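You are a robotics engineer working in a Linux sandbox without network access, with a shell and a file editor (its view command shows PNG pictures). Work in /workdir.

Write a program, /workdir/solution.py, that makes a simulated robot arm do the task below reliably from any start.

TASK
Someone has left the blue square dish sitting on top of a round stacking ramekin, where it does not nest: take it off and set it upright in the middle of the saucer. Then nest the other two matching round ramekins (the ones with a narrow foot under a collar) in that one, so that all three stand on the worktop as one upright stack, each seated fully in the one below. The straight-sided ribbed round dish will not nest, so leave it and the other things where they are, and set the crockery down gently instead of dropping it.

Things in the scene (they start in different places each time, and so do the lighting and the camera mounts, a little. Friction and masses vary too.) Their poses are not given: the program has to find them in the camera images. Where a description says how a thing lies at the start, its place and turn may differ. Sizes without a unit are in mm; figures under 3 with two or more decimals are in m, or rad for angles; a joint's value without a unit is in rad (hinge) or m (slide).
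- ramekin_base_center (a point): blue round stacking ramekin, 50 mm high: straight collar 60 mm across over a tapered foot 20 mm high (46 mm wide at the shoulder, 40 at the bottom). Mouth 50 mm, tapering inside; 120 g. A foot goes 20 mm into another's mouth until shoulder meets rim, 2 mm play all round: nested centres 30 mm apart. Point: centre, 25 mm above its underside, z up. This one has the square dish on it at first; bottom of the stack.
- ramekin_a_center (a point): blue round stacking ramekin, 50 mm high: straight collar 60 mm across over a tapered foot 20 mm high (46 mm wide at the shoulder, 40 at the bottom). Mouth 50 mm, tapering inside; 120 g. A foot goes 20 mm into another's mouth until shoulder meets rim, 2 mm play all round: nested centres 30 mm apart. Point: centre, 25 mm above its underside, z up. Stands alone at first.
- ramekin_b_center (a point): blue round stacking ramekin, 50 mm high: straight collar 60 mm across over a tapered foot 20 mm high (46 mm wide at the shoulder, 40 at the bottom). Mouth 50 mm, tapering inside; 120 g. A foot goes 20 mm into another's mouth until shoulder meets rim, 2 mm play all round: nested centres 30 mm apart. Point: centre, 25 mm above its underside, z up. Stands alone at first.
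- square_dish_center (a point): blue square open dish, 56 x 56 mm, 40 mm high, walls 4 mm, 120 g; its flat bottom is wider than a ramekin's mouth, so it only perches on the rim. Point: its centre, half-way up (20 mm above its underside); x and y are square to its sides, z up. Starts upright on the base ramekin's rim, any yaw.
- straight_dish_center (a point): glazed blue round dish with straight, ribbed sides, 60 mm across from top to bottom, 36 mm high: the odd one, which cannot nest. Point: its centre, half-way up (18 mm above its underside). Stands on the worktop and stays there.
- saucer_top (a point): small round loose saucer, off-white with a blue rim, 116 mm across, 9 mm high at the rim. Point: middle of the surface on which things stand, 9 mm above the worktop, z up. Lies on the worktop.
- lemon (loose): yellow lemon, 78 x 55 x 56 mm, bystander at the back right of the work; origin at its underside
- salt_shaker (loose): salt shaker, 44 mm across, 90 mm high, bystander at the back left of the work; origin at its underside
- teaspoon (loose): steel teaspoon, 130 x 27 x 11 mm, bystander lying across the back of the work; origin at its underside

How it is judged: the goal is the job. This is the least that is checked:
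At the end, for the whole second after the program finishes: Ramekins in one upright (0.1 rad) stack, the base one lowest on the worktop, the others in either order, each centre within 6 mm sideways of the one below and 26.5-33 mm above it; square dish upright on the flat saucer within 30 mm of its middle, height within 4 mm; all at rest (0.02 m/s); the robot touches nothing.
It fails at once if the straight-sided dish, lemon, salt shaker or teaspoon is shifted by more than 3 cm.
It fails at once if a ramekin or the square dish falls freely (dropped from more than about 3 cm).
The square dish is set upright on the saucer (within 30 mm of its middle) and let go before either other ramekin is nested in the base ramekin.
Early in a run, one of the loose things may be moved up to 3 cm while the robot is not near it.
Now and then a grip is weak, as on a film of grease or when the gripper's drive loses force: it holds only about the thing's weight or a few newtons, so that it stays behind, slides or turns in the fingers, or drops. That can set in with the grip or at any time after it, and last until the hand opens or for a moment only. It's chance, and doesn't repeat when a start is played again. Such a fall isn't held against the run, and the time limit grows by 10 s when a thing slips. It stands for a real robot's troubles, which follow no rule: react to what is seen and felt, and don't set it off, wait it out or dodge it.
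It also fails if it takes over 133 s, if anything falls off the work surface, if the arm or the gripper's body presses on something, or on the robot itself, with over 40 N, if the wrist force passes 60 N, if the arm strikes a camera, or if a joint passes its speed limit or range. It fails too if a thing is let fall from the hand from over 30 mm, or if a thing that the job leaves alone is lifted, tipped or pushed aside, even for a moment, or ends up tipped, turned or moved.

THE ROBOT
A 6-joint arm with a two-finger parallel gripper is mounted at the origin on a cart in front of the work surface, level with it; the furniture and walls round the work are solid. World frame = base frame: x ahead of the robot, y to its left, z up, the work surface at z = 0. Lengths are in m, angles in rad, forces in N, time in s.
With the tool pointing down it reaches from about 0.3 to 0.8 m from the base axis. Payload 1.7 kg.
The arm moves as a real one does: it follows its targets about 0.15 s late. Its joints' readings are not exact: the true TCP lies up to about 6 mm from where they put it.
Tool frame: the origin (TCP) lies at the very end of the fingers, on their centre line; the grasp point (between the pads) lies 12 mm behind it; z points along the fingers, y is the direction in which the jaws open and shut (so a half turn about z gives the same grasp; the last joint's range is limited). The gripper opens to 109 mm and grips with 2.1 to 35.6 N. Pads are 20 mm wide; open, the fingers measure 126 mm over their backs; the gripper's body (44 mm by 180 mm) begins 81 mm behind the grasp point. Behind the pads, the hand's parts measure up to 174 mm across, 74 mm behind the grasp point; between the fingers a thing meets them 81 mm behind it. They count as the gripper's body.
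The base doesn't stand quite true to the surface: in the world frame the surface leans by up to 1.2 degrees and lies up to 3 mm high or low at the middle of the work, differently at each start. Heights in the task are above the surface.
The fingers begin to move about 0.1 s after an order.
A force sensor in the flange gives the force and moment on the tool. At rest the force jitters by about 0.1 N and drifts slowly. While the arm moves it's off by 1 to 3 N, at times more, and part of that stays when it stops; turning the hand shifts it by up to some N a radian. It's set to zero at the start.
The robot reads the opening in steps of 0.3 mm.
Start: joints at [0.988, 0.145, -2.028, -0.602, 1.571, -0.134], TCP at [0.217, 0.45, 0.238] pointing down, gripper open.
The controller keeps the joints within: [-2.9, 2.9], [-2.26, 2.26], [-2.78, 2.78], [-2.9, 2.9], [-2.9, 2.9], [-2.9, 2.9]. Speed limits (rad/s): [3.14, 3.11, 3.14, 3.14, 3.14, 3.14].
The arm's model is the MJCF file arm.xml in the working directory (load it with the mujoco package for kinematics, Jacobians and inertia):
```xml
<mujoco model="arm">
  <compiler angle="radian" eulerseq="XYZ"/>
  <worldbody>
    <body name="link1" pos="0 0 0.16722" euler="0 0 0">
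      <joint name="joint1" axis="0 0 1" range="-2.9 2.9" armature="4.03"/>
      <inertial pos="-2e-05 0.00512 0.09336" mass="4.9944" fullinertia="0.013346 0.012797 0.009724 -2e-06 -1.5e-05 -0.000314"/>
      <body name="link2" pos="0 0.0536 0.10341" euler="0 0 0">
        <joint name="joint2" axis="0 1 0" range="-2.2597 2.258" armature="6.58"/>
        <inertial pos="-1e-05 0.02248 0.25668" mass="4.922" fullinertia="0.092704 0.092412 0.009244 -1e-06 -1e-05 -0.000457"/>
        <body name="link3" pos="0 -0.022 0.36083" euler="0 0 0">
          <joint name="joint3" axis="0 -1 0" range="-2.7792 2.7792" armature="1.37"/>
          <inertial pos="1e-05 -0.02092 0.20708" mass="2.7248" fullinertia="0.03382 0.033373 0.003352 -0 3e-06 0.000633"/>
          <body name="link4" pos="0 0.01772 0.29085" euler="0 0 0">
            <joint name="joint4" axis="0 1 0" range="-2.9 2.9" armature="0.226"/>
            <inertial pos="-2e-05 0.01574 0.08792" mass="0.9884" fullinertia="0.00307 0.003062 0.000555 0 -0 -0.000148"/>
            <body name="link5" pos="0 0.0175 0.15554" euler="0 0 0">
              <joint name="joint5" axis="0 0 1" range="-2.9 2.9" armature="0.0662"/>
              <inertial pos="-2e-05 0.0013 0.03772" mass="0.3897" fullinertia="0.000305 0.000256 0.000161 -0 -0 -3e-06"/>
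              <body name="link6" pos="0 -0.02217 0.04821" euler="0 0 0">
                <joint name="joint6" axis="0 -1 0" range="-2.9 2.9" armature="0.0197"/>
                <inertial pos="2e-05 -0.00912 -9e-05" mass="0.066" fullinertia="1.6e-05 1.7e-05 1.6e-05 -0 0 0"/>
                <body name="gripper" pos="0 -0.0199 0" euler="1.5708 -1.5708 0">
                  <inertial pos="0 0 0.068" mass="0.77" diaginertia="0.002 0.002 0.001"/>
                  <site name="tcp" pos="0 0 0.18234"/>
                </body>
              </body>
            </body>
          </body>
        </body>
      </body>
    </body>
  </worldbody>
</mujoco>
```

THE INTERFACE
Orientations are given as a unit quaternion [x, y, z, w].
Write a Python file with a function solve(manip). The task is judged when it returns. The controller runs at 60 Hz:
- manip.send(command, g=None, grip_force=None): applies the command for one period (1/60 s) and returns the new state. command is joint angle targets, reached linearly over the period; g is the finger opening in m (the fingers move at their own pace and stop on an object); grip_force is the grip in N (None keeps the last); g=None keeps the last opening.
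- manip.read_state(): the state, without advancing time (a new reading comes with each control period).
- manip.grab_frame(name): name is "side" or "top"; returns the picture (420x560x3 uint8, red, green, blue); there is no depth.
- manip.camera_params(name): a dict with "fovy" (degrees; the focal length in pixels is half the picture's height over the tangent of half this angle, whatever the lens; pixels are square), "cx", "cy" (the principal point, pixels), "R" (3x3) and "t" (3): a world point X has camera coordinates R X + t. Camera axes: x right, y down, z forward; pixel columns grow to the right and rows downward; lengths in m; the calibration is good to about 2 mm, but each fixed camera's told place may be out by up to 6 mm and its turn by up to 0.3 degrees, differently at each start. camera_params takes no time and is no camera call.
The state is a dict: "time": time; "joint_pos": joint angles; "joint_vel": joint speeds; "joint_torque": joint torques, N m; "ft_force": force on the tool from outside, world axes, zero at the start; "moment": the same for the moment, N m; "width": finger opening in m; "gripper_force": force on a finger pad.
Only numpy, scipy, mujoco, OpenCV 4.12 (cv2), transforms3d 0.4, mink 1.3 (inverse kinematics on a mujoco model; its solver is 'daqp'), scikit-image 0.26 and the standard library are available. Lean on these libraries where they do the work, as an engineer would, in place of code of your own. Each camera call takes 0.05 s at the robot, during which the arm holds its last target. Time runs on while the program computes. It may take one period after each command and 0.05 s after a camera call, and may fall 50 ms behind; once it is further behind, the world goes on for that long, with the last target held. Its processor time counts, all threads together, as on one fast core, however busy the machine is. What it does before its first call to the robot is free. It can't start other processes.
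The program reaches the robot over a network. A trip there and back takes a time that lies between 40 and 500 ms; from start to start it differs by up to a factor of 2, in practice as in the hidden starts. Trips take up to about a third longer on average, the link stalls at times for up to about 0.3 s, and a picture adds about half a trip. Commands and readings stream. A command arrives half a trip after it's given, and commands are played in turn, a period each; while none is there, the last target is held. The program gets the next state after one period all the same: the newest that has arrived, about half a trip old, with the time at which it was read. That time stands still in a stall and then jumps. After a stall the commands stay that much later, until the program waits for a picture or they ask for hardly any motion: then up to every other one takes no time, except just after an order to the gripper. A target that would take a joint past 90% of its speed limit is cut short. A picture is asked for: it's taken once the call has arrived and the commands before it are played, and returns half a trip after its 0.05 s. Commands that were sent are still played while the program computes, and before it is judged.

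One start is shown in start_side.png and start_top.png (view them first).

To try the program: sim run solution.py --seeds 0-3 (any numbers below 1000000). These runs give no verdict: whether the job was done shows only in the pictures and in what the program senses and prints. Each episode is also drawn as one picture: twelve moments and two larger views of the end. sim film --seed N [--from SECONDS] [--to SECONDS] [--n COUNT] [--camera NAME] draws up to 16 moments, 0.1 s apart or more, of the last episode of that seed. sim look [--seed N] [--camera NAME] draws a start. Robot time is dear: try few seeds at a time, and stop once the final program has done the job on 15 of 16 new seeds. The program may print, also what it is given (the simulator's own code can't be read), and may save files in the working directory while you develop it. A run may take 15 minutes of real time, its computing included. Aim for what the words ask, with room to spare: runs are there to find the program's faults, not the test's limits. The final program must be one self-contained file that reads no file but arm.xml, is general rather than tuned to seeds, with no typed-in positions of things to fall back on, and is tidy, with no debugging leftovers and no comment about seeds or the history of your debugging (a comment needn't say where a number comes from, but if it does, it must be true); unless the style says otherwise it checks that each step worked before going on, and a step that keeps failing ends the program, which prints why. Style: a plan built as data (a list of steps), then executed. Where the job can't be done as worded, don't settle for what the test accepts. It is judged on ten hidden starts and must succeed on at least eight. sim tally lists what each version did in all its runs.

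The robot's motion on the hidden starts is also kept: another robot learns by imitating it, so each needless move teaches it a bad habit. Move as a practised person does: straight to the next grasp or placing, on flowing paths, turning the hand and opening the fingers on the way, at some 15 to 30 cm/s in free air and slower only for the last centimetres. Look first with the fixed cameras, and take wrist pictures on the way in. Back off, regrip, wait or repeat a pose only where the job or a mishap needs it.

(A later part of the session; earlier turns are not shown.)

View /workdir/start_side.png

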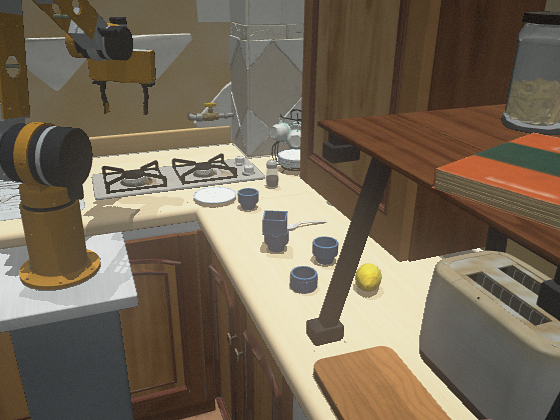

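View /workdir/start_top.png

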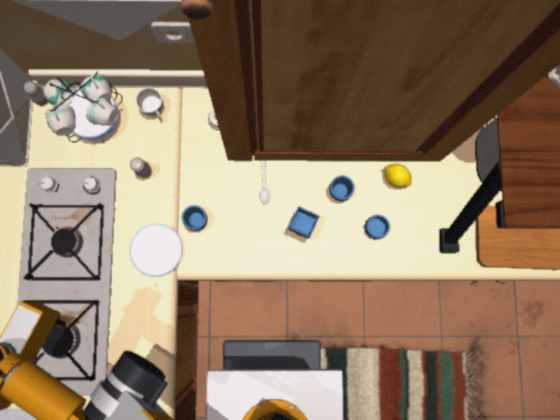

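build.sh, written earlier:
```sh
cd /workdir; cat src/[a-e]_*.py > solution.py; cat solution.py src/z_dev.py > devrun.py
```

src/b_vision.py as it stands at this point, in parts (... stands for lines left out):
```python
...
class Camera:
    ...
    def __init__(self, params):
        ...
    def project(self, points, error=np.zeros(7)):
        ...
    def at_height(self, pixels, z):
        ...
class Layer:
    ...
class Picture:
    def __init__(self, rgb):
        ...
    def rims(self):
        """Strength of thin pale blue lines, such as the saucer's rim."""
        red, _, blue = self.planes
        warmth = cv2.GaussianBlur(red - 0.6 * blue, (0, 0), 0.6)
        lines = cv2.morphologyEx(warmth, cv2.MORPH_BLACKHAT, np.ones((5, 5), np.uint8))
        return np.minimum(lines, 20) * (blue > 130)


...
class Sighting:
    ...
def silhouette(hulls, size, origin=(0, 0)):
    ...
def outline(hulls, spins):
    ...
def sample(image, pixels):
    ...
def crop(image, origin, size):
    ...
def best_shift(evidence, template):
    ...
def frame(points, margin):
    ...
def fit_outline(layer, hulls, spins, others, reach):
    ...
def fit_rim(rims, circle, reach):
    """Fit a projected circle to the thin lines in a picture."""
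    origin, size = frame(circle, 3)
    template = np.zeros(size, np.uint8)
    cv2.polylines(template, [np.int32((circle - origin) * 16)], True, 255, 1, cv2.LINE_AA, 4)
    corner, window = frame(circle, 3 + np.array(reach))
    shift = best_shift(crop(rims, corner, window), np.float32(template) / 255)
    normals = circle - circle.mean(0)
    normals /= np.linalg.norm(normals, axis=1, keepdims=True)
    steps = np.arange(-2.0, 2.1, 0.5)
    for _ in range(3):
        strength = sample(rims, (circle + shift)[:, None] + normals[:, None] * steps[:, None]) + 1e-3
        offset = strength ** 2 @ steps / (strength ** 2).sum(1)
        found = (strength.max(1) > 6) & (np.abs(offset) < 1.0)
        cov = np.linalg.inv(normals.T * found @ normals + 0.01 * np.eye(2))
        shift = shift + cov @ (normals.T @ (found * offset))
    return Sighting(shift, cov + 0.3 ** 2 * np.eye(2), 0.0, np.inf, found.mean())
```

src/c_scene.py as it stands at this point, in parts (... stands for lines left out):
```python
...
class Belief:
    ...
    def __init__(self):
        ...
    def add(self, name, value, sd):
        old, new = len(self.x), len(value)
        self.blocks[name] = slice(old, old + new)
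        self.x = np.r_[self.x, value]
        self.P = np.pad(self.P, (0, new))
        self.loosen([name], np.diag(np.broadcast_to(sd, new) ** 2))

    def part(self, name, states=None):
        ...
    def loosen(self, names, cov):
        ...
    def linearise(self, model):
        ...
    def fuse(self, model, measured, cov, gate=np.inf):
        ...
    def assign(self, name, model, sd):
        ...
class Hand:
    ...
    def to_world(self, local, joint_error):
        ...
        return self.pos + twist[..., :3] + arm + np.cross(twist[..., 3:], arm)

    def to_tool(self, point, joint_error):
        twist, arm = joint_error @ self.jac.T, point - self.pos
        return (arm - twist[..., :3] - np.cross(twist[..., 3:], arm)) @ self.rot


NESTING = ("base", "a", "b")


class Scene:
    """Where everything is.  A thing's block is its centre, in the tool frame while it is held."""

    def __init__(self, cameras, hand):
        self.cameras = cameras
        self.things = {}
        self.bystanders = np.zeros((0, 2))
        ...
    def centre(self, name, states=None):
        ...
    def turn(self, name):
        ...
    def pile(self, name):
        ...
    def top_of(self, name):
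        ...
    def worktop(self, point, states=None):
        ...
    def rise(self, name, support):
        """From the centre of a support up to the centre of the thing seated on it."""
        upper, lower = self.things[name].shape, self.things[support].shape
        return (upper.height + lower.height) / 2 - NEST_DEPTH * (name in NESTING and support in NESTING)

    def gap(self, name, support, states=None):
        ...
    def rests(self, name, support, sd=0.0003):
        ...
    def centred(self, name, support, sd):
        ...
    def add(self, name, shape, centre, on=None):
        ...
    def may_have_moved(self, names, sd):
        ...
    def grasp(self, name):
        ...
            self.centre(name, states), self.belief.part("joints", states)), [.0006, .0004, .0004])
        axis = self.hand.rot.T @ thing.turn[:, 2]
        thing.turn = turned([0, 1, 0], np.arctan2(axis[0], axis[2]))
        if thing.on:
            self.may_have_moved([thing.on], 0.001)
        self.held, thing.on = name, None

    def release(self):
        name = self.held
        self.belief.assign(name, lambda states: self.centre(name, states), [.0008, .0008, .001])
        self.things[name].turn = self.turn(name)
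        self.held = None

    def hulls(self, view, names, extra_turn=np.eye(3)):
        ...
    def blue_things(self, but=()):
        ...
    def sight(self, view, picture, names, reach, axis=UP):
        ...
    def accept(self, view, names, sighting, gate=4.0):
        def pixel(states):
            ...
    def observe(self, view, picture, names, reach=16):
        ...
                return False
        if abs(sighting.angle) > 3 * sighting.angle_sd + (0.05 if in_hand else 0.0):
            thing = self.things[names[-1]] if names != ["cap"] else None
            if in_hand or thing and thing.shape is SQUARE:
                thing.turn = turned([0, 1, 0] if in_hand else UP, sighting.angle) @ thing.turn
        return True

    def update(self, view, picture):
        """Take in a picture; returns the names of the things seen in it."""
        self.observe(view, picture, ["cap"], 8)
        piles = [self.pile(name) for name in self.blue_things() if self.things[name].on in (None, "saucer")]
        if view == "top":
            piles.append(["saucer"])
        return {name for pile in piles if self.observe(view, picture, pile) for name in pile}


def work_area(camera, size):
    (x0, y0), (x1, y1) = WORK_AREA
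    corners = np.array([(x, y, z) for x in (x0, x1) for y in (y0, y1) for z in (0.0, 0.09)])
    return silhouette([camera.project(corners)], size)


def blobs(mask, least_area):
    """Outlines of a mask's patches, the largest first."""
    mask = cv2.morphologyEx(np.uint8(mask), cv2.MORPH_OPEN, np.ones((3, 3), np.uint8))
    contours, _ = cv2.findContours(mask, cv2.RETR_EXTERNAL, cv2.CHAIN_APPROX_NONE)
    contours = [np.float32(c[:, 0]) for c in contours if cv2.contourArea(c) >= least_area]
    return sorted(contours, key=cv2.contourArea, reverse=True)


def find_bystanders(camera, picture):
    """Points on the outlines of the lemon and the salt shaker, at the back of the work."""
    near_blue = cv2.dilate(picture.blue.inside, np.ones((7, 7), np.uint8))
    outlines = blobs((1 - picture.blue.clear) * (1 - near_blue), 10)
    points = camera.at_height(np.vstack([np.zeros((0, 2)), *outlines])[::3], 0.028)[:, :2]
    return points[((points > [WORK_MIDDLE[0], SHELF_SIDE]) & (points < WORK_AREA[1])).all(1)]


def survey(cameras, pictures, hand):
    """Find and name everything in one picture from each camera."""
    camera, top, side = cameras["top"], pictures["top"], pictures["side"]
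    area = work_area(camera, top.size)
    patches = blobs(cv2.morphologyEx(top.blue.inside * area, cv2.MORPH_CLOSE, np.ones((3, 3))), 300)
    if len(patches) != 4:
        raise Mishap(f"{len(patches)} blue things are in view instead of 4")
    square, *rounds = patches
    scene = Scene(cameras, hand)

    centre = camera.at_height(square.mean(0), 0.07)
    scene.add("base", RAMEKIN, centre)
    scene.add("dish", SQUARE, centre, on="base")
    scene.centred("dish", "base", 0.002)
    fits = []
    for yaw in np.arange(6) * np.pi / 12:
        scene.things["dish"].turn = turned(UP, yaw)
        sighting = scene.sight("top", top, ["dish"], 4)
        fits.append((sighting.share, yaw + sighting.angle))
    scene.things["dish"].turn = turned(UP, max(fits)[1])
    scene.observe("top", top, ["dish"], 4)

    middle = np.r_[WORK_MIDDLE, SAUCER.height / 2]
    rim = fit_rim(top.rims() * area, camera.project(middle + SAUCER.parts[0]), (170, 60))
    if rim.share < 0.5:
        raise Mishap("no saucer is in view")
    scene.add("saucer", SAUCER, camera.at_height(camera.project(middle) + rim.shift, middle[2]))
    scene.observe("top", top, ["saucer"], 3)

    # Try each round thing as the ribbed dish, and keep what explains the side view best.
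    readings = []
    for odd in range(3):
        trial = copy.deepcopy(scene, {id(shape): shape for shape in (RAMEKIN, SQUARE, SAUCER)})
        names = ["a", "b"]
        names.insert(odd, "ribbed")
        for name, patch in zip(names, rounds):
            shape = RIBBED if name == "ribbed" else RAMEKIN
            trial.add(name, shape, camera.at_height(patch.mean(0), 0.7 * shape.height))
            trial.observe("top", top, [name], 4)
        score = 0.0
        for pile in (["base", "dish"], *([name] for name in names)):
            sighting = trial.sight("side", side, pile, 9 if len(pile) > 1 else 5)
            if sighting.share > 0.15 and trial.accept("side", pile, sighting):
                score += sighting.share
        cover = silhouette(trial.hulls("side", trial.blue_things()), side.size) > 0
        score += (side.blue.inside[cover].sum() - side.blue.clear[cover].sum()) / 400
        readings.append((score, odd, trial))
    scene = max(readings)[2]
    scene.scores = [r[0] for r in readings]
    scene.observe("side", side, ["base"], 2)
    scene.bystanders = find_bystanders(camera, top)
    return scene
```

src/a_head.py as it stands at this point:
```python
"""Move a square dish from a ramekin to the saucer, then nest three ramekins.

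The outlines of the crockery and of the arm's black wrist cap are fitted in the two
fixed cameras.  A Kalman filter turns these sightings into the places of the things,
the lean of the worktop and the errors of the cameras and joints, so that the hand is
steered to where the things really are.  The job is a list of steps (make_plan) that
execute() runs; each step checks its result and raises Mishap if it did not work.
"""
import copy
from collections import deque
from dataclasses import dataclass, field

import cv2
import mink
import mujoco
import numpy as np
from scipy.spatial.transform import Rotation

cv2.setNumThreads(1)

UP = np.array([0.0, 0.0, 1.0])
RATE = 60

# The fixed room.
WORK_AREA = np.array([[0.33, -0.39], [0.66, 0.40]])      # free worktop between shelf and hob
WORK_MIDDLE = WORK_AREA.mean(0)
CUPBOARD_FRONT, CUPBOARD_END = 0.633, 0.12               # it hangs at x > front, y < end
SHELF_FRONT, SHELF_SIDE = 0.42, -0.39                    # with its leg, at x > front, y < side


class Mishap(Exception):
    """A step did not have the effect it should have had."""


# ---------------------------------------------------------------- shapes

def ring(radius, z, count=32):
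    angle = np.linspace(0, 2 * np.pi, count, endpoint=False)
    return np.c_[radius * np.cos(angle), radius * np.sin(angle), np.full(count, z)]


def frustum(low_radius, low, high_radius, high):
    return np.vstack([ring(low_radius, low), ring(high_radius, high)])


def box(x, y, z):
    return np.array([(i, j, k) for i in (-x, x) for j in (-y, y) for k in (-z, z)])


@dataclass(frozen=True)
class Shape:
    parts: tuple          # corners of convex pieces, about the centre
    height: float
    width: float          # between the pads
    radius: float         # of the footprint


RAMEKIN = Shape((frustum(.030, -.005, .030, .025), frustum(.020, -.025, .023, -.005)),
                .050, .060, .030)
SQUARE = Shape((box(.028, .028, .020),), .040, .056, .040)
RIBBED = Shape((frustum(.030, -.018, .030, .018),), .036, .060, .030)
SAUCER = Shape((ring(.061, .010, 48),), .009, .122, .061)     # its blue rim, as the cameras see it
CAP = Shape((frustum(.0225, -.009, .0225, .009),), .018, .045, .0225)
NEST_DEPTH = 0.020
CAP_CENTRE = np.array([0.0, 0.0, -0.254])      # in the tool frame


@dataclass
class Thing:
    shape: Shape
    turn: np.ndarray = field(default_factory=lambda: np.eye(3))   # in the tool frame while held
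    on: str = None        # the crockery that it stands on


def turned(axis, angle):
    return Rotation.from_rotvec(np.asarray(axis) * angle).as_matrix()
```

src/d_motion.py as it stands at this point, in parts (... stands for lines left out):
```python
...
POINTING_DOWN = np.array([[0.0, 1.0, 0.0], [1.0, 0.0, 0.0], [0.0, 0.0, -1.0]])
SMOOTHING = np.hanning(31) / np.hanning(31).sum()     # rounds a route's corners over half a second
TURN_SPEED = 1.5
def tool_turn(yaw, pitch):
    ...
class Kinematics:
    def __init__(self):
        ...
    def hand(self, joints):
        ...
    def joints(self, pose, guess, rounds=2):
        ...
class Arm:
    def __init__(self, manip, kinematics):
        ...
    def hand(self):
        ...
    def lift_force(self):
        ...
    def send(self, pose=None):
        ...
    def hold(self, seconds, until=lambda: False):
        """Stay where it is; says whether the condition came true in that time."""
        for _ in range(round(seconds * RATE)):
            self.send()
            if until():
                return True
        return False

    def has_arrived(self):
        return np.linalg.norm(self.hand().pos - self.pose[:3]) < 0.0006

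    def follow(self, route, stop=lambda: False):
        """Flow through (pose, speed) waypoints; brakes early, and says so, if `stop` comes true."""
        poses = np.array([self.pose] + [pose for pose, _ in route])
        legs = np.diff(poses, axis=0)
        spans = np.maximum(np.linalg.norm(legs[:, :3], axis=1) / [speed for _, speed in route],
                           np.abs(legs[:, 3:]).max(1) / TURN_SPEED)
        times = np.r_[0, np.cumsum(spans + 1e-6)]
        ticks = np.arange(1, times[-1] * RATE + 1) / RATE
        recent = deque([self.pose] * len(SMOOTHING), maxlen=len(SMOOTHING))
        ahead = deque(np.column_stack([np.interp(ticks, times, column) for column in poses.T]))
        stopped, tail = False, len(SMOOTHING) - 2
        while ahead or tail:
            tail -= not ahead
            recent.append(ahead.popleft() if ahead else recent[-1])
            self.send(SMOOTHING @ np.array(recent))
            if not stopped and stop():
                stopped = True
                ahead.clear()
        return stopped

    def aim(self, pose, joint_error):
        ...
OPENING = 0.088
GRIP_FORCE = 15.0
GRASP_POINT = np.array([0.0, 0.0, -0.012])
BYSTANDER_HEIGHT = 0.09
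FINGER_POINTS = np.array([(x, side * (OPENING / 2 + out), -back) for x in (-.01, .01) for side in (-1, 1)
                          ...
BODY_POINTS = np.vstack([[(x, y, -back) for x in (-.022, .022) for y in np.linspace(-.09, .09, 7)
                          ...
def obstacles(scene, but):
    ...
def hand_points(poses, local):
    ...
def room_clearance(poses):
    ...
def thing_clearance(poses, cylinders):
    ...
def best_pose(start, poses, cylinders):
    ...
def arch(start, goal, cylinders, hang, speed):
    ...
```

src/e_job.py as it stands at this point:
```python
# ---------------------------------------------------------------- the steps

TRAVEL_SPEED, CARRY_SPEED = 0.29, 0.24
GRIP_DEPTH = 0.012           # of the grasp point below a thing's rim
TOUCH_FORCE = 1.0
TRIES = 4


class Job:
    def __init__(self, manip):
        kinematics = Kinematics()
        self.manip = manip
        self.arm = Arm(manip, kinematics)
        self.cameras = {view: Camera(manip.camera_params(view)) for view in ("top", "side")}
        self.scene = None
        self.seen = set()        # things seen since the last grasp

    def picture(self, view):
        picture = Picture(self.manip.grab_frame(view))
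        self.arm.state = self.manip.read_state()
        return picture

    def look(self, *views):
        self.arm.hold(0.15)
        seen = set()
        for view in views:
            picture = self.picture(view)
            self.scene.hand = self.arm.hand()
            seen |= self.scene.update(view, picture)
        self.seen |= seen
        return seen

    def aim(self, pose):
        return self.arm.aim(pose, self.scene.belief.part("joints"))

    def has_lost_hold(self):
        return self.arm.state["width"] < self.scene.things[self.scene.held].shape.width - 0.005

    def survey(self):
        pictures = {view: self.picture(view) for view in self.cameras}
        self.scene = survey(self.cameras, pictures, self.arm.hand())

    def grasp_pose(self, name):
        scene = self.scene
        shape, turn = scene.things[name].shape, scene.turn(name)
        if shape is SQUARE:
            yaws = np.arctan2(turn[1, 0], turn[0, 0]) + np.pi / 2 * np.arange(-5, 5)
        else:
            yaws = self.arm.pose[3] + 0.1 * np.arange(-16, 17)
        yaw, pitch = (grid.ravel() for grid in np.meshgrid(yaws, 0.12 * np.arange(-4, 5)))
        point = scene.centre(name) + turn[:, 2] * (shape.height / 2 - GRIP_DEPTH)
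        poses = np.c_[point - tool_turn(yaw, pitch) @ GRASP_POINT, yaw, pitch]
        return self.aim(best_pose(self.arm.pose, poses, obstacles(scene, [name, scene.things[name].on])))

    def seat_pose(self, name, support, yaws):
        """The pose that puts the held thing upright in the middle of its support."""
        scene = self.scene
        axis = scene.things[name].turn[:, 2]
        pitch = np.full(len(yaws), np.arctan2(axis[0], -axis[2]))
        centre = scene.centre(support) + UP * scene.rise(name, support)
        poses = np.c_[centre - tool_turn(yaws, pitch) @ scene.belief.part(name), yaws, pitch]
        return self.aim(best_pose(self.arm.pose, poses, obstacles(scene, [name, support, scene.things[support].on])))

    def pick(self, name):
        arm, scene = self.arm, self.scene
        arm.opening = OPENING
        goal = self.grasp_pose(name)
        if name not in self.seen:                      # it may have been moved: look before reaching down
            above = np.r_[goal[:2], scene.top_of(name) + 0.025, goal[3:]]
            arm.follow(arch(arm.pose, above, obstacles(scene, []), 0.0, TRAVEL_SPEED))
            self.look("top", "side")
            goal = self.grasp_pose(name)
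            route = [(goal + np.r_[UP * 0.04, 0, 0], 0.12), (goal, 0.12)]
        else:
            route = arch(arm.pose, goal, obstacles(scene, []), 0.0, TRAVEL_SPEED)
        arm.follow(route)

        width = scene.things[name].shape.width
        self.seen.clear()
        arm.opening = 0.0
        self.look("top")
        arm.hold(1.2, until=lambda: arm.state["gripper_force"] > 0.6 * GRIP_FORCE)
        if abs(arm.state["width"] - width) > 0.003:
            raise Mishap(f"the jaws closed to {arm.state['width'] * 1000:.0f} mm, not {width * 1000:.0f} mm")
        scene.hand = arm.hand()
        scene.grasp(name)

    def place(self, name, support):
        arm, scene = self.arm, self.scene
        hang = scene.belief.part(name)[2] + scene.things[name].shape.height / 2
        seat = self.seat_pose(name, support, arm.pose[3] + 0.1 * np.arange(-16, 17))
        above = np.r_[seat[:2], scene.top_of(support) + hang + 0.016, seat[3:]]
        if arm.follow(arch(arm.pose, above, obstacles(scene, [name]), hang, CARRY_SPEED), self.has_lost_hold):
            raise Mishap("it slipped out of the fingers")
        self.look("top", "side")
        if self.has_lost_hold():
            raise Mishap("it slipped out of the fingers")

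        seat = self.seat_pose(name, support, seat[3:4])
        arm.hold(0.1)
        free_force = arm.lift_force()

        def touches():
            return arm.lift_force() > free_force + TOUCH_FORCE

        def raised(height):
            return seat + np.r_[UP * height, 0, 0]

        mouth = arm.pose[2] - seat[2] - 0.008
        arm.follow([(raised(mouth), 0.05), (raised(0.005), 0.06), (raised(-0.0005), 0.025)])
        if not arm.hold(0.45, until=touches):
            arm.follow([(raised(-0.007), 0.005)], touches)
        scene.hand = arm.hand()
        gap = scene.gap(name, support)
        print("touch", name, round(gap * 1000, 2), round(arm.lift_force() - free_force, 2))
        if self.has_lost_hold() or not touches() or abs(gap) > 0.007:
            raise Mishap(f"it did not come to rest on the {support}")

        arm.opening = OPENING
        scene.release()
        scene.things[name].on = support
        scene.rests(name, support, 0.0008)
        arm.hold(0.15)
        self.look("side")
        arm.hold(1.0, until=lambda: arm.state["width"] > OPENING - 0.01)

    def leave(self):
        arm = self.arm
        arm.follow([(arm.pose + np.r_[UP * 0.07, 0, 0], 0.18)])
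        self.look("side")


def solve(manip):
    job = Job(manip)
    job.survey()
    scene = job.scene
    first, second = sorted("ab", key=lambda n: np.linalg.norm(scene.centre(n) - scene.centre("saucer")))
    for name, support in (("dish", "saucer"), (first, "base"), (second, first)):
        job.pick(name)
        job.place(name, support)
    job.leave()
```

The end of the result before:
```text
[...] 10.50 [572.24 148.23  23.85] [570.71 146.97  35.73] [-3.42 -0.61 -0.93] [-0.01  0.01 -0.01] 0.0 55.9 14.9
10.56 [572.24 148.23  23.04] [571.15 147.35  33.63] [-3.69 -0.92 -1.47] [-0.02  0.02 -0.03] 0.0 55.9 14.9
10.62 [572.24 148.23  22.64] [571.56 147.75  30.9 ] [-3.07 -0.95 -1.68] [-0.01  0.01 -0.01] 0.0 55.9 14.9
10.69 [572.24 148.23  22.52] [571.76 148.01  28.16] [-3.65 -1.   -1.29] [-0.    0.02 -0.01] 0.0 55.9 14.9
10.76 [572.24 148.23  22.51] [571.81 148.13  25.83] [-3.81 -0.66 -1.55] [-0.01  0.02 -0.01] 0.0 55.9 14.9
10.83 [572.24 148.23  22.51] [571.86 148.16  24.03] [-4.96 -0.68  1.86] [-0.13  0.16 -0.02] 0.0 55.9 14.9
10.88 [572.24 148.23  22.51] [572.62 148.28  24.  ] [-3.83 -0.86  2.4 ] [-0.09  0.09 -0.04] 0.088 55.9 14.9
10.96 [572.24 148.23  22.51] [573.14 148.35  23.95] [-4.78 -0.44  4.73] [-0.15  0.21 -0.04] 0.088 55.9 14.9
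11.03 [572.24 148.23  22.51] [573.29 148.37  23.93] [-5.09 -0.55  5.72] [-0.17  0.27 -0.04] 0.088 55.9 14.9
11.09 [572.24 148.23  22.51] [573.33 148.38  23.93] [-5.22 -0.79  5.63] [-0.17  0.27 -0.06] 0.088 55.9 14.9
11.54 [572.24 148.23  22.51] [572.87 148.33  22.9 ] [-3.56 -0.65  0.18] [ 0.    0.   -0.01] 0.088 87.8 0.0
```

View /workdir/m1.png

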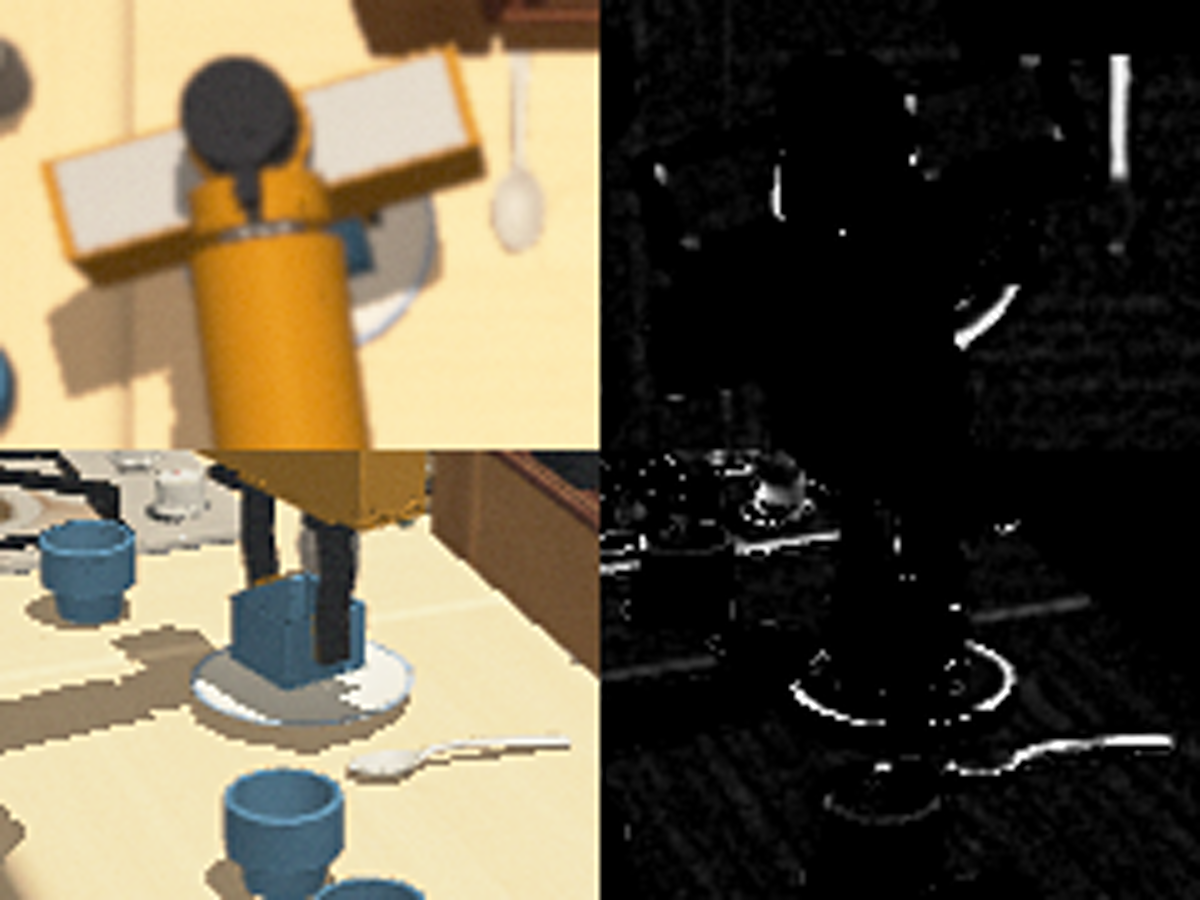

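```bash
cd /workdir; python - <<'E'
s=open('src/b_vision.py').read()
s=s.replace("(blue > 130)","(blue > 105)")
s=s.replace("""    normals = circle - circle.mean(0)
""","""    normals = (np.roll(circle, 1, 0) - np.roll(circle, -1, 0)) @ [[0, 1], [-1, 0]]
""")
s=s.replace("cov + 0.3 ** 2 * np.eye(2), 0.0","cov + 0.5 ** 2 * np.eye(2), 0.0")
open('src/b_vision.py','w').write(s)

s=open('src/c_scene.py').read()
s=s.replace('NESTING = ("base", "a", "b")\n\n\n','')
s=s.replace("(name in NESTING and support in NESTING)","(upper is RAMEKIN and lower is not SAUCER)")
s=s.replace('''        old, new = len(self.x), len(value)
        self.blocks[name] = slice(old, old + new)
        self.x = np.r_[self.x, value]
        self.P = np.pad(self.P, (0, new))
        self.loosen([name], np.diag(np.broadcast_to(sd, new) ** 2))
''','''        """Start a block, or start it afresh."""
        if name not in self.blocks:
            self.blocks[name] = slice(len(self.x), len(self.x) + len(value))
            self.x, self.P = np.pad(self.x, (0, len(value))), np.pad(self.P, (0, len(value)))
        self.assign(name, lambda states: np.tile(value, (len(states), 1)), sd)
''')
a=s.index("    def update(self");b=s.index("def work_area")
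s=s[:a]+'''    def update(self, view, picture):
        """Take in a picture; returns the names of the things seen in it."""
        self.observe(view, picture, ["cap"], 8)
        piles = [self.pile(name) for name in self.blue_things() if self.things[name].on in (None, "saucer")]
        return {name for pile in piles + [["saucer"]] if self.observe(view, picture, pile) for name in pile}

    def square_up(self, picture):
        """Find the square dish's yaw in a top picture."""
        fits = []
        for yaw in np.arange(6) * np.pi / 12:
            self.things["dish"].turn = turned(UP, yaw)
            sighting = self.sight("top", picture, ["dish"], 4)
            fits.append((sighting.share, yaw + sighting.angle))
        self.things["dish"].turn = turned(UP, max(fits)[1])

    def match(self, view, picture, names, reach):
        """Take in a sighting if it agrees with the belief; returns how much of the outline did."""
        sighting = self.sight(view, picture, names, reach)
        return sighting.share if sighting.share > 0.15 and self.accept(view, names, sighting) else 0.0

    def support(self, view, picture):
        """Blue less bare pixels inside the things' outlines, in rough ramekin areas."""
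        cover = silhouette(self.hulls(view, self.blue_things()), picture.size) > 0
        return (picture.blue.inside[cover].sum() - picture.blue.clear[cover].sum()) / 400


'''.replace("def support(","def agreement(")+s[b:]
a=s.index("    fits = []\n    for yaw in np.arange(6) * np.pi / 12:\n        scene");b=s.index('    scene.observe("top", top, ["dish"], 4)')
s=s[:a]+"    scene.square_up(top)\n"+s[b:]
s=s.replace("copy.deepcopy(scene, {id(shape): shape for shape in (RAMEKIN, SQUARE, SAUCER)})","copy.deepcopy(scene)")
a=s.index("        score = 0.0\n");b=s.index('    scene.observe("side", side, ["base"], 2)')
s=s[:a]+'''        score = trial.match("side", side, ["base", "dish"], 9)
        score += sum(trial.match("side", side, [name], 5) for name in names)
        readings.append((score + trial.agreement("side", side), trial))
    scene = max(readings, key=lambda reading: reading[0])[1]
'''+s[b:]
s+='''def search(scene, pictures, name, shape):
    """The scene with a lost thing added where the pictures show it upright, or None."""
    camera, top = scene.cameras["top"], pictures["top"]
    known = cv2.dilate(silhouette(scene.hulls("top", scene.blue_things()), top.size), np.ones((3, 3), np.uint8))
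    places = []
    for patch in blobs(top.blue.inside * (1 - known) * work_area(camera, top.size), 150):
        centre = camera.at_height(patch.mean(0), 0.7 * shape.height)
        on_saucer = np.linalg.norm((centre - scene.centre("saucer"))[:2]) < SAUCER.radius - 0.01
        places.append((centre, "saucer" if on_saucer else None))
    places += [(scene.centre(other), other) for other in scene.blue_things() if scene.pile(other) == [other]]

    readings = []
    for centre, support in places:
        trial = copy.deepcopy(scene)
        trial.add(name, shape, centre, on=support)
        if shape is SQUARE:
            trial.square_up(top)
        shares = [trial.match(view, pictures[view], [name], 8) for view in ("top", "side")]
        gain = [trial.agreement(view, picture) - scene.agreement(view, picture) for view, picture in pictures.items()]
        print("  search", support, np.round(shares, 2), np.round(gain, 2))
        if sum(shares) > 0.7 and sum(gain) > 0.4:
            readings.append((sum(shares) + sum(gain), trial))
    return max(readings, key=lambda reading: reading[0])[1] if readings else None


'''
open('src/c_scene.py','w').write(s)
s=open('src/a_head.py').read()
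s=s.replace("""    radius: float         # of the footprint
""","""    radius: float         # of the footprint

    def __deepcopy__(self, memo):
        return self
""").replace("from collections import deque","from collections import Counter, deque")
open('src/a_head.py','w').write(s)
s=open('src/d_motion.py').read()
a=s.index("    def has_arrived");b=s.index("    def follow")
s=s[:a]+s[b:]
open('src/d_motion.py','w').write(s)
E
cat > src/e_job.py <<'E'
# ---------------------------------------------------------------- the steps

TRAVEL_SPEED, CARRY_SPEED = 0.29, 0.24
GRIP_DEPTH = 0.012           # of the grasp point below a thing's rim
TOUCH_FORCE = 0.9
YAW_CHOICES = 0.1 * np.arange(-16, 17)
PITCH_CHOICES = 0.12 * np.arange(-4, 5)


def raised(pose, height):
    return pose + np.r_[UP * height, 0, 0]


class Job:
    """The steps that a plan is made of, and what they share."""

    def __init__(self, manip):
        kinematics = Kinematics()
        self.manip = manip
        self.arm = Arm(manip, kinematics)
        self.cameras = {view: Camera(manip.camera_params(view)) for view in ("top", "side")}
        self.scene = None
        self.pictures = {}       # the newest from each camera
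        self.seen = set()        # things seen since the last grasp

    def take_picture(self, view):
        self.pictures[view] = Picture(self.manip.grab_frame(view))
        self.arm.state = self.manip.read_state()
        return self.pictures[view]

    def survey(self):
        for view in self.cameras:
            self.take_picture(view)
        self.scene = survey(self.cameras, self.pictures, self.arm.hand())

    def look(self, *views):
        self.arm.hold(0.15)                            # the arm lags behind its targets
        for view in views:
            picture = self.take_picture(view)
            self.scene.hand = self.arm.hand()
            self.seen |= self.scene.update(view, picture)

    def aim(self, pose):
        return self.arm.aim(pose, self.scene.belief.part("joints"))

    def squeeze(self, name):
        """By how much the jaws are closer together than the thing is wide."""
        return self.scene.things[name].shape.width - self.arm.state["width"]

    def has_lost_hold(self):
        return self.squeeze(self.scene.held) > 0.008

    def check_hold(self):
        if self.has_lost_hold():
            raise Mishap("it slipped out of the fingers")

    def is_seated(self, name, support):
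        scene = self.scene
        off_centre = np.linalg.norm((scene.centre(name) - scene.centre(support))[:2])
        return scene.things[name].on == support and off_centre < (0.012 if support == "saucer" else 0.005)

    def grasp_pose(self, name):
        scene = self.scene
        shape, turn = scene.things[name].shape, scene.turn(name)
        if shape is SQUARE:
            yaws = np.arctan2(turn[1, 0], turn[0, 0]) + np.pi / 2 * np.arange(-5, 5)
        else:
            yaws = self.arm.pose[3] + YAW_CHOICES
        yaw, pitch = (grid.ravel() for grid in np.meshgrid(yaws, PITCH_CHOICES))
        point = scene.centre(name) + UP * (shape.height / 2 - GRIP_DEPTH)
        poses = np.c_[point - tool_turn(yaw, pitch) @ GRASP_POINT, yaw, pitch]
        return self.aim(best_pose(self.arm.pose, poses, obstacles(scene, [name, scene.things[name].on])))

    def seat_pose(self, name, support, yaws):
        """The pose that puts the held thing upright in the middle of its support."""
        scene = self.scene
        axis = scene.things[name].turn[:, 2]
        pitch = np.full(len(yaws), np.arctan2(axis[0], -axis[2]))
        centre = scene.centre(support) + UP * scene.rise(name, support)
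        poses = np.c_[centre - tool_turn(yaws, pitch) @ scene.belief.part(name), yaws, pitch]
        others = obstacles(scene, [name, support, scene.things[support].on])
        return self.aim(best_pose(self.arm.pose, poses, others))

    def reach(self, name, support):
        """Bring the open fingers down round the thing."""
        arm, scene = self.arm, self.scene
        arm.opening = OPENING
        goal = self.grasp_pose(name)
        if name in self.seen:
            arm.follow(arch(arm.pose, goal, obstacles(scene, []), 0.0, TRAVEL_SPEED))
            return
        # It has not been seen lately and may have been moved: look again just above it.
        above = np.r_[goal[:2], scene.top_of(name) + 0.025, goal[3:]]
        arm.follow(arch(arm.pose, above, obstacles(scene, []), 0.0, TRAVEL_SPEED))
        self.look("top", "side")
        goal = self.grasp_pose(name)
        arm.follow([(raised(goal, 0.04), 0.12), (goal, 0.12)])

    def grasp(self, name, support):
        arm = self.arm
        self.seen.clear()
        arm.opening = 0.0
        self.look("top")
        if not arm.hold(0.8, until=lambda: -0.002 < self.squeeze(name) < 0.004 and arm.state["gripper_force"] > 0.5):
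            raise Mishap(f"the jaws closed to {arm.state['width'] * 1000:.0f} mm")
        self.scene.hand = arm.hand()
        self.scene.grasp(name)

    def carry(self, name, support):
        """Bring the thing to just above its support, and see how it sits in the hand."""
        arm, scene = self.arm, self.scene
        hang = scene.belief.part(name)[2] + scene.things[name].shape.height / 2
        seat = self.seat_pose(name, support, arm.pose[3] + YAW_CHOICES)
        above = np.r_[seat[:2], scene.top_of(support) + hang + 0.018, seat[3:]]
        arm.follow(arch(arm.pose, above, obstacles(scene, [name]), hang, CARRY_SPEED), self.has_lost_hold)
        self.check_hold()
        self.look("side")
        self.check_hold()

    def lower(self, name, support):
        """Set the thing down until the wrist feels the support take its weight."""
        arm, scene = self.arm, self.scene
        seat = self.seat_pose(name, support, arm.pose[3:4])
        arm.hold(0.1)
        free_force = arm.lift_force()

        def touches():
            return arm.lift_force() > free_force + TOUCH_FORCE

        lined_up = raised(seat, arm.pose[2] - seat[2] - 0.006)
        arm.follow([(lined_up, 0.06), (raised(seat, 0.005), 0.06), (raised(seat, -0.0008), 0.025)], self.has_lost_hold)
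        if not arm.hold(0.5, until=touches):
            arm.follow([(raised(seat, -0.007), 0.003)], touches)
        self.check_hold()
        scene.hand = arm.hand()
        gap = scene.gap(name, support)
        print("touch", name, round(gap * 1000, 2), round(arm.lift_force() - free_force, 2))
        if not touches() or abs(gap) > 0.008:
            raise Mishap("it did not come to rest at the height of its seat")

    def release(self, name, support):
        arm, scene = self.arm, self.scene
        arm.opening = OPENING
        scene.release(support)
        self.look(*(("top", "side") if support == "saucer" else ("side",)))
        if not arm.hold(1.0, until=lambda: self.squeeze(name) < -0.015):
            raise Mishap("the fingers did not open")
        self.check_seat(name, support)

    def check_seat(self, name, support):
        sighting = self.scene.sight("side", self.pictures["side"], [name], 10)
        print("seat", name, sighting.shift, round(sighting.share, 2))
        if sighting.share > 0.2 and not self.scene.accept("side", [name], sighting) or not self.is_seated(name, support):
            raise Mishap("it is not seated where it was put")

    def withdraw(self, name, support):
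        self.arm.follow([(raised(self.arm.pose, 0.07), 0.18)])
        self.look("side")
        self.check_seat(name, support)

    def recover(self, name):
        """After a mishap: keep a thing that is still held, otherwise find out where it is now."""
        arm = self.arm
        if self.scene.held:
            if not self.has_lost_hold():
                return
            self.scene.held = None
        shape = self.scene.things.pop(name).shape
        arm.opening = OPENING
        clear = np.r_[arm.pose[:2], max(arm.pose[2], 0.13), arm.pose[3:]]
        aside = np.r_[0.30, np.clip(arm.pose[1], -0.25, 0.25), 0.15, arm.pose[3], 0.0]
        arm.follow([(clear, 0.18), (aside, TRAVEL_SPEED)])
        for _ in range(3):                             # it may still be rocking
            self.look("top", "side")
            found = search(self.scene, self.pictures, name, shape)
            if found:
                self.scene = found
                self.seen.add(name)
                return
        raise Mishap("it is not standing upright anywhere in view")


# ---------------------------------------------------------------- the plan

TRIES = 4
LABELS = {"dish": "square dish", "a": "ramekin A", "b": "ramekin B", "base": "base ramekin", "saucer": "saucer"}


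@dataclass(frozen=True)
class Step:
    action: object        # a method of Job
    thing: str
    support: str

    def __str__(self):
        return f"{self.action.__name__} ({LABELS[self.thing]} onto {LABELS[self.support]})"


def make_plan(scene):
    """Dish to the saucer, then the two ramekins, in the order that makes the way shortest."""
    def distance(name, other):
        return np.linalg.norm(scene.centre(name) - scene.centre(other))

    first, second = sorted(("a", "b"), key=lambda name: distance(name, "saucer") - distance(name, "base"))
    moves = [("dish", "saucer"), (first, "base"), (second, first)]
    actions = [Job.reach, Job.grasp, Job.carry, Job.lower, Job.release]
    return [Step(action, *move) for move in moves for action in actions] + [Step(Job.withdraw, *moves[-1])]


def resume_at(job, plan):
    """The index of the first step that is still to be done."""
    action = Job.carry if job.scene.held else Job.reach
    return next((index for index, step in enumerate(plan)
                 if step.action is action and not job.is_seated(step.thing, step.support)), len(plan))


def execute(job, plan):
    index, failures = 0, Counter()
    while index < len(plan):
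        step = plan[index]
        try:
            step.action(job, step.thing, step.support)
            index += 1
        except Mishap as mishap:
            print(f"{job.arm.state['time']:.1f} s, {step}: {mishap}")
            failures[step.thing] += 1
            if failures[step.thing] == TRIES:
                raise Mishap(f"{TRIES} tries with the {LABELS[step.thing]} have failed") from mishap
            job.recover(step.thing)
            index = resume_at(job, plan)


def solve(manip):
    job = Job(manip)
    try:
        job.survey()
        execute(job, make_plan(job.scene))
    except Mishap as mishap:
        print(f"Stopped: {mishap}")
    else:
        print("Done: the dish is on the saucer and the ramekins are nested.")
E
python - <<'E'
s=open('/workdir/src/c_scene.py').read()
a=s.index("    def release(self):");b=s.index("    def hulls")
s=s[:a]+'''    def release(self, support):
        """The held thing has been let go, seated on the support."""
        name, thing = self.held, self.things[self.held]
        self.belief.assign(name, lambda states: self.centre(name, states), [.0008, .0008, .001])
        across = self.hand.rot[:, 1]
        thing.turn = turned(UP, np.arctan2(across[1], across[0]))
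        self.held, thing.on = None, support
        self.rests(name, support, 0.0008)
        if support != "saucer":
            self.may_have_moved([support], 0.001)
            self.centred(name, support, 0.002)

'''+s[b:]
open('/workdir/src/c_scene.py','w').write(s)
E
sh build.sh; sim run devrun.py --seeds 0-2
```

```text
seed 0: ran (34.0 s, 0.07 s of it while the program computed)
  peaks (forces smoothed over 0.04 s; joint_speed as a share of its limit): {'wrist_N': 11.6, 'joint_speed': 0.42}
  printed:
      4.1 top cap(0.2,-0.3|0.89) a(0.1,-0.1|1.00) b(-0.2,0.3|0.47) ribbed(-0.1,-0.0|0.95) saucer(-0.1,0.0|0.85) hand 
      4.7 side cap(0.1,0.7|0.66) base+dish(-0.1,0.0|0.90) a(-0.0,-0.0|1.00) b(2.0,-2.6|0.97)REJ b(2.0,-2.6|0.97) ribbed(0.1,0.2|1.00) saucer(-0.1,0.3|0.94) hand 
      6.4 top cap(-0.0,-0.3|0.91) a(0.0,-0.0|1.00) b(0.0,-0.1|0.64) ribbed(-0.1,0.0|0.93) saucer(-0.0,-0.0|1.00) hand 
      8.6 side cap(-0.2,-0.4|0.72) base(0.0,0.0|1.00) dish(-0.2,-0.4|0.65 a-0.00/0.02) a(-0.0,-0.0|1.00) b(-0.1,-0.2|0.97) ribbed(0.1,0.2|1.00) saucer(0.1,0.1|0.75) hand [ 2.43  0.03 -4.32]
    touch dish -0.4 1.05
      10.8 top cap(0.8,-0.5|0.81) base(-0.3,-0.5|1.00) dish(-0.5,-0.3|0.40) a(-0.0,0.0|1.00) b(0.1,0.1|1.00) ribbed(0.0,-0.1|1.00) saucer(0.1,-0.1|0.52) hand 
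      11.3 side cap(-2.2,0.4|0.66) base(-0.1,0.1|1.00) dish(0.2,-0.0|0.61) a(-0.0,-0.0|1.00) b(0.1,-0.1|0.90) ribbed(0.1,0.1|1.00) saucer(0.1,0.1|0.71) hand 
    seat dish [0.08 0.01] 0.59
      13.8 top cap(-0.2,-0.4|0.82) base(0.0,-0.1|1.00) dish(0.0,-0.1|0.94) a(-0.0,0.0|1.00) ribbed(-0.0,0.0|0.98) saucer(-0.0,0.1|1.00) hand 
      15.9 side cap(0.8,0.8|0.62) base(-0.0,0.1|0.77) dish(0.1,-0.0|0.94) a(-0.0,-0.0|1.00) b(-0.1,0.9|0.59 a-0.01/0.02) ribbed(0.0,-0.0|1.00) saucer(0.1,0.3|0.77) hand [ 0.43 -0.12  2.49]
    touch b 0.91 0.93
      18.4 side cap(0.3,-0.6|0.57) base+b(0.5,-0.2|0.84) dish(0.1,-0.0|0.94) a(-0.0,-0.0|1.00) ribbed(0.0,-0.0|0.99) saucer(0.1,0.3|0.73) hand 
    seat b [0.18 0.55] 0.47
    18.4 s, reach (ramekin A onto ramekin B): there is no room for the hand
      21.0 top cap(-0.5,-0.3|0.68) base+b(-0.9,-0.5|0.99) dish(0.0,-0.0|0.94) ribbed(0.0,-0.0|1.00) saucer(-0.1,0.1|1.00) hand 
      21.6 side cap(1.1,-0.1|0.56) base+b(0.1,-0.1|1.00) dish(0.1,-0.0|0.94) ribbed(0.0,0.1|1.00) saucer(0.1,0.3|0.75) hand 
      search None [1. 1.] [0.97 1.63]
      search dish [0.53 0.  ] [-0.07 -0.36]
      search b [0.68 0.  ] [-0.05 -0.59]
      search ribbed [0.92 0.  ] [-0.05 -0.77]
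      24.9 top cap(-0.7,0.2|0.78) base+b(-0.3,-0.3|1.00) dish(-0.2,-0.0|0.94) ribbed(-0.0,-0.0|0.98) a(0.7,-0.0|0.25) saucer(-0.1,0.1|1.00) hand 
      28.3 side cap(0.3,-0.5|0.62) base+b(0.1,0.0|0.81) dish(0.1,-0.0|0.94) ribbed(0.0,0.1|1.00) a(0.2,-0.3|0.41 a-0.01/0.03) saucer(0.1,0.2|0.73) hand [-0.97 -0.02  0.37]
    touch a 2.29 1.17
      30.8 side cap(0.6,0.2|0.59) base+b+a(-0.3,0.0|0.73) dish(0.1,-0.0|0.94) ribbed(0.0,0.1|1.00) saucer(0.1,0.2|0.75) hand 
    seat a [-0.11  0.37] 0.31
      32.5 side cap(0.8,0.5|0.69) base+b+a(-0.2,0.0|0.99) dish(0.1,-0.0|0.94) ribbed(0.0,0.1|1.00) saucer(0.1,0.2|0.73) hand 
    seat a [-0.13  0.13] 0.61
    Done: the dish is on the saucer and the ramekins are nested.
    end 32.5 {'base': [582.1, 104.0, 25.4], 'dish': [454.2, 256.0, 31.1], 'saucer': [453.9, 255.4, 6.3], 'b': [581.7, 104.2, 55.4], 'ribbed': [518.2, -93.7, 16.6], 'a': [581.7, 104.1, 85.9]}
    /workdir/data/r_1799218657111907123.pkl
seed 1: ran (29.32 s, 0.18 s of it while the program computed)
  peaks (forces smoothed over 0.04 s; joint_speed as a share of its limit): {'wrist_N': 5.88, 'joint_speed': 0.41}
  printed:
      4.3 top cap(-4.9,0.9|0.85) base+dish(0.5,-0.1|0.34) a(0.0,0.0|0.99) b(-0.0,-0.1|1.00) ribbed(-0.1,0.1|0.80) saucer(0.0,-0.0|1.00) hand 
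      4.7 side cap(0.6,-1.6|0.81) base+dish(-0.1,-0.1|0.78) b(-0.7,4.0|0.85)REJ b(-0.7,4.0|0.85) ribbed(0.1,-0.1|0.47) hand 
      6.1 top cap(0.1,0.0|0.93) base+dish(0.2,-0.3|0.38) a(0.0,0.0|1.00) b(-0.4,-0.1|1.00) ribbed(-0.1,0.1|0.85) saucer(0.0,-0.0|1.00) hand 
      9.3 side cap(-0.2,0.3|0.71) base(0.0,0.0|1.00) dish(-0.7,0.4|0.79 a-0.01/0.02) a(0.0,-0.1|0.90) b(0.1,0.2|0.85) ribbed(0.0,-0.1|0.84) saucer(-0.1,0.1|0.79) hand [-0.41 -0.   -3.28]
    touch dish 0.23 1.0
      11.0 top cap(1.4,0.1|0.92) base(-0.4,-0.2|1.00) a(0.0,0.0|1.00) b(-0.1,0.0|1.00) ribbed(-0.0,0.1|0.91) saucer(-0.0,-0.0|0.25) hand 
      11.3 side cap(0.2,0.2|0.64) base(-0.0,0.1|1.00) dish(0.2,-0.0|0.59) a(0.1,-0.1|0.88) b(0.0,0.2|0.85) ribbed(0.0,-0.1|0.84) saucer(-0.1,0.2|0.75) hand 
    seat dish [ 0.08 -0.02] 0.59
      13.6 top cap(0.6,-0.3|0.81) base(-0.1,-0.1|1.00) dish(-1.1,-0.6|0.94) b(-0.1,0.0|1.00) ribbed(0.0,0.1|0.88) saucer(0.0,-0.0|1.00) hand 
      17.4 side cap(-0.1,-0.4|0.79) base(-0.0,-0.0|0.78) a(0.1,-1.0|0.30 a-0.03/0.02) ribbed(0.1,-0.0|0.57) hand [-0.96 -0.1   0.38]
    touch a 0.16 0.97
      19.4 side cap(0.5,-0.2|0.74) base+a(-0.2,0.2|0.66) ribbed(-0.5,-0.9|0.20) saucer(-0.6,0.4|0.29) hand 
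    seat a [0.05 0.16] 0.32
      21.9 top cap(0.2,0.5|0.95) base+a(0.4,-0.0|1.00) dish(-0.2,-0.2|0.94) ribbed(-0.1,0.3|0.53) saucer(0.0,-0.1|1.00) hand 
      24.4 side cap(0.7,-0.0|0.78) base+a(-0.1,0.3|0.70) dish(-0.3,0.1|0.22) b(0.0,0.2|0.49 a-0.02/0.02) ribbed(0.0,0.0|0.48) saucer(-0.1,0.3|0.56) hand [-0.08  0.04  1.93]
    touch b 0.33 1.24
      26.4 side cap(0.2,-0.2|0.80) base+a+b(0.0,0.3|0.73) ribbed(0.1,0.1|0.52) saucer(-0.1,0.2|0.58) hand 
    seat b [0.63 0.34] 0.2
      27.8 side cap(-0.1,0.3|0.82) base+a+b(-0.1,0.2|0.72) dish(-0.3,0.1|0.24) ribbed(0.2,0.1|0.62) saucer(0.0,0.3|0.58) hand 
    seat b [0.41 0.2 ] 0.2
    Done: the dish is on the saucer and the ramekins are nested.
    end 27.8 {'base': [406.2, -276.9, 25.4], 'dish': [568.6, 150.4, 26.6], 'saucer': [568.0, 150.0, 2.1], 'a': [406.2, -277.2, 55.2], 'b': [407.0, -277.5, 85.1], 'ribbed': [491.3, -144.3, 17.1]}
    /workdir/data/r_1799218633709623718.pkl
seed 2: ran (31.57 s, 0.12 s of it while the program computed)
  peaks (forces smoothed over 0.04 s; joint_speed as a share of its limit): {'wrist_N': 6.81, 'joint_speed': 0.36}
  printed:
      4.7 top cap(-1.6,-0.6|0.68) a(0.0,-0.1|1.00) b(-11.4,-3.5|1.00)REJ b(-11.4,-3.5|1.00) ribbed(0.0,0.0|0.66) saucer(0.1,0.1|1.00) hand 
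      5.5 side cap(0.4,-0.4|0.57) base+dish(0.1,0.1|0.92) a(-0.1,-0.0|0.69) b(-0.2,0.1|0.68) ribbed(0.1,-0.1|0.79) saucer(0.2,0.8|0.81) hand 
      7.2 top cap(0.0,-0.3|0.91) a(0.0,-0.0|1.00) b(0.0,-0.0|1.00) ribbed(-0.0,0.0|0.67) saucer(-0.2,-0.0|1.00) hand 
      9.6 side base(-0.0,-0.5|0.30) dish(-0.4,-0.6|0.68 a0.01/0.02) a(0.4,0.2|0.40) b(0.4,-0.2|0.20) ribbed(0.1,-0.0|0.54) saucer(0.1,0.3|0.60) hand [ 0.17 -0.07 -3.78]
    touch dish -0.31 0.99
      11.9 top cap(-0.2,-0.4|0.92) base(0.1,-0.0|1.00) dish(-0.3,-0.1|0.28) a(-0.0,-0.0|1.00) b(0.0,-0.0|1.00) ribbed(-0.1,-0.0|0.70) saucer(-0.2,-0.0|0.46) hand 
      12.5 side cap(0.0,-0.0|0.58) dish(0.4,-0.0|0.82) a(0.4,0.1|0.33) b(-6.5,-12.9|0.33)REJ b(-6.5,-12.9|0.33) ribbed(3.2,-0.7|0.22)REJ saucer(0.2,0.2|0.52) hand 
    seat dish [ 0.12 -0.02] 0.82
      15.8 top cap(0.6,-0.2|0.82) base(0.0,-0.1|1.00) dish(0.1,-0.1|0.93) ribbed(-0.0,-0.0|0.67) saucer(-0.1,0.0|1.00) hand 
      18.4 side cap(0.1,-0.4|0.45) base(-0.1,0.1|0.74) dish(0.0,-0.0|0.95) a(7.3,13.0|1.00)REJ a(7.3,13.0|1.00)REJ b(1.7,-1.7|0.38 a-0.04/0.03) ribbed(0.0,-0.0|0.79) saucer(0.0,0.5|0.58) hand [ 6.34 -0.11  0.99]
    touch b 0.33 1.12
      21.1 side base+b(0.1,-0.1|0.69) dish(-0.0,-0.1|0.96) a(7.3,13.0|1.00)REJ a(7.3,13.0|1.00) ribbed(0.0,-0.0|0.79) saucer(-0.0,0.3|0.60) hand 
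    seat b [0.49 0.27] 0.22
      23.6 top cap(0.3,0.0|0.93) base+b(-0.3,-0.4|0.82) dish(0.0,-0.0|0.93) ribbed(-0.0,0.0|0.67) saucer(-0.1,0.0|1.00) hand 
      25.8 side cap(-0.3,0.7|0.41) base+b(-0.1,0.1|0.80) dish(0.0,0.0|0.93) a(0.3,0.1|0.49 a-0.01/0.02) ribbed(0.0,-0.0|0.79) saucer(0.1,0.4|0.58) hand [0.72 0.04 1.85]
    touch a 0.9 1.03
      28.4 side cap(0.1,-0.6|0.57) base+b+a(0.4,-0.2|0.76) dish(0.0,-0.0|0.95) ribbed(0.0,-0.0|0.79) saucer(-0.0,0.3|0.58) hand 
    seat a [0.41 0.34] 0.3
      30.1 side cap(-0.1,0.4|0.57) base+b+a(0.1,-0.1|1.00) dish(0.0,0.0|0.93) ribbed(0.0,0.0|0.79) saucer(0.2,0.3|0.60) hand 
    seat a [-0.13  0.19] 0.64
    Done: the dish is on the saucer and the ramekins are nested.
    end 30.1 {'base': [546.2, -102.5, 24.0], 'dish': [465.7, -288.8, 25.2], 'saucer': [464.6, -288.8, 0.4], 'a': [547.3, -102.9, 84.3], 'b': [547.2, -102.7, 54.1], 'ribbed': [447.9, 310.3, 21.0]}
    /workdir/data/r_1799218652786882557.pkl
seed 0 drawn, picture: /workdir/pics/film_21_0.png
seed 1 drawn, picture: /workdir/pics/film_21_1.png
seed 2 drawn, picture: /workdir/pics/film_21_2.png
3 run
```

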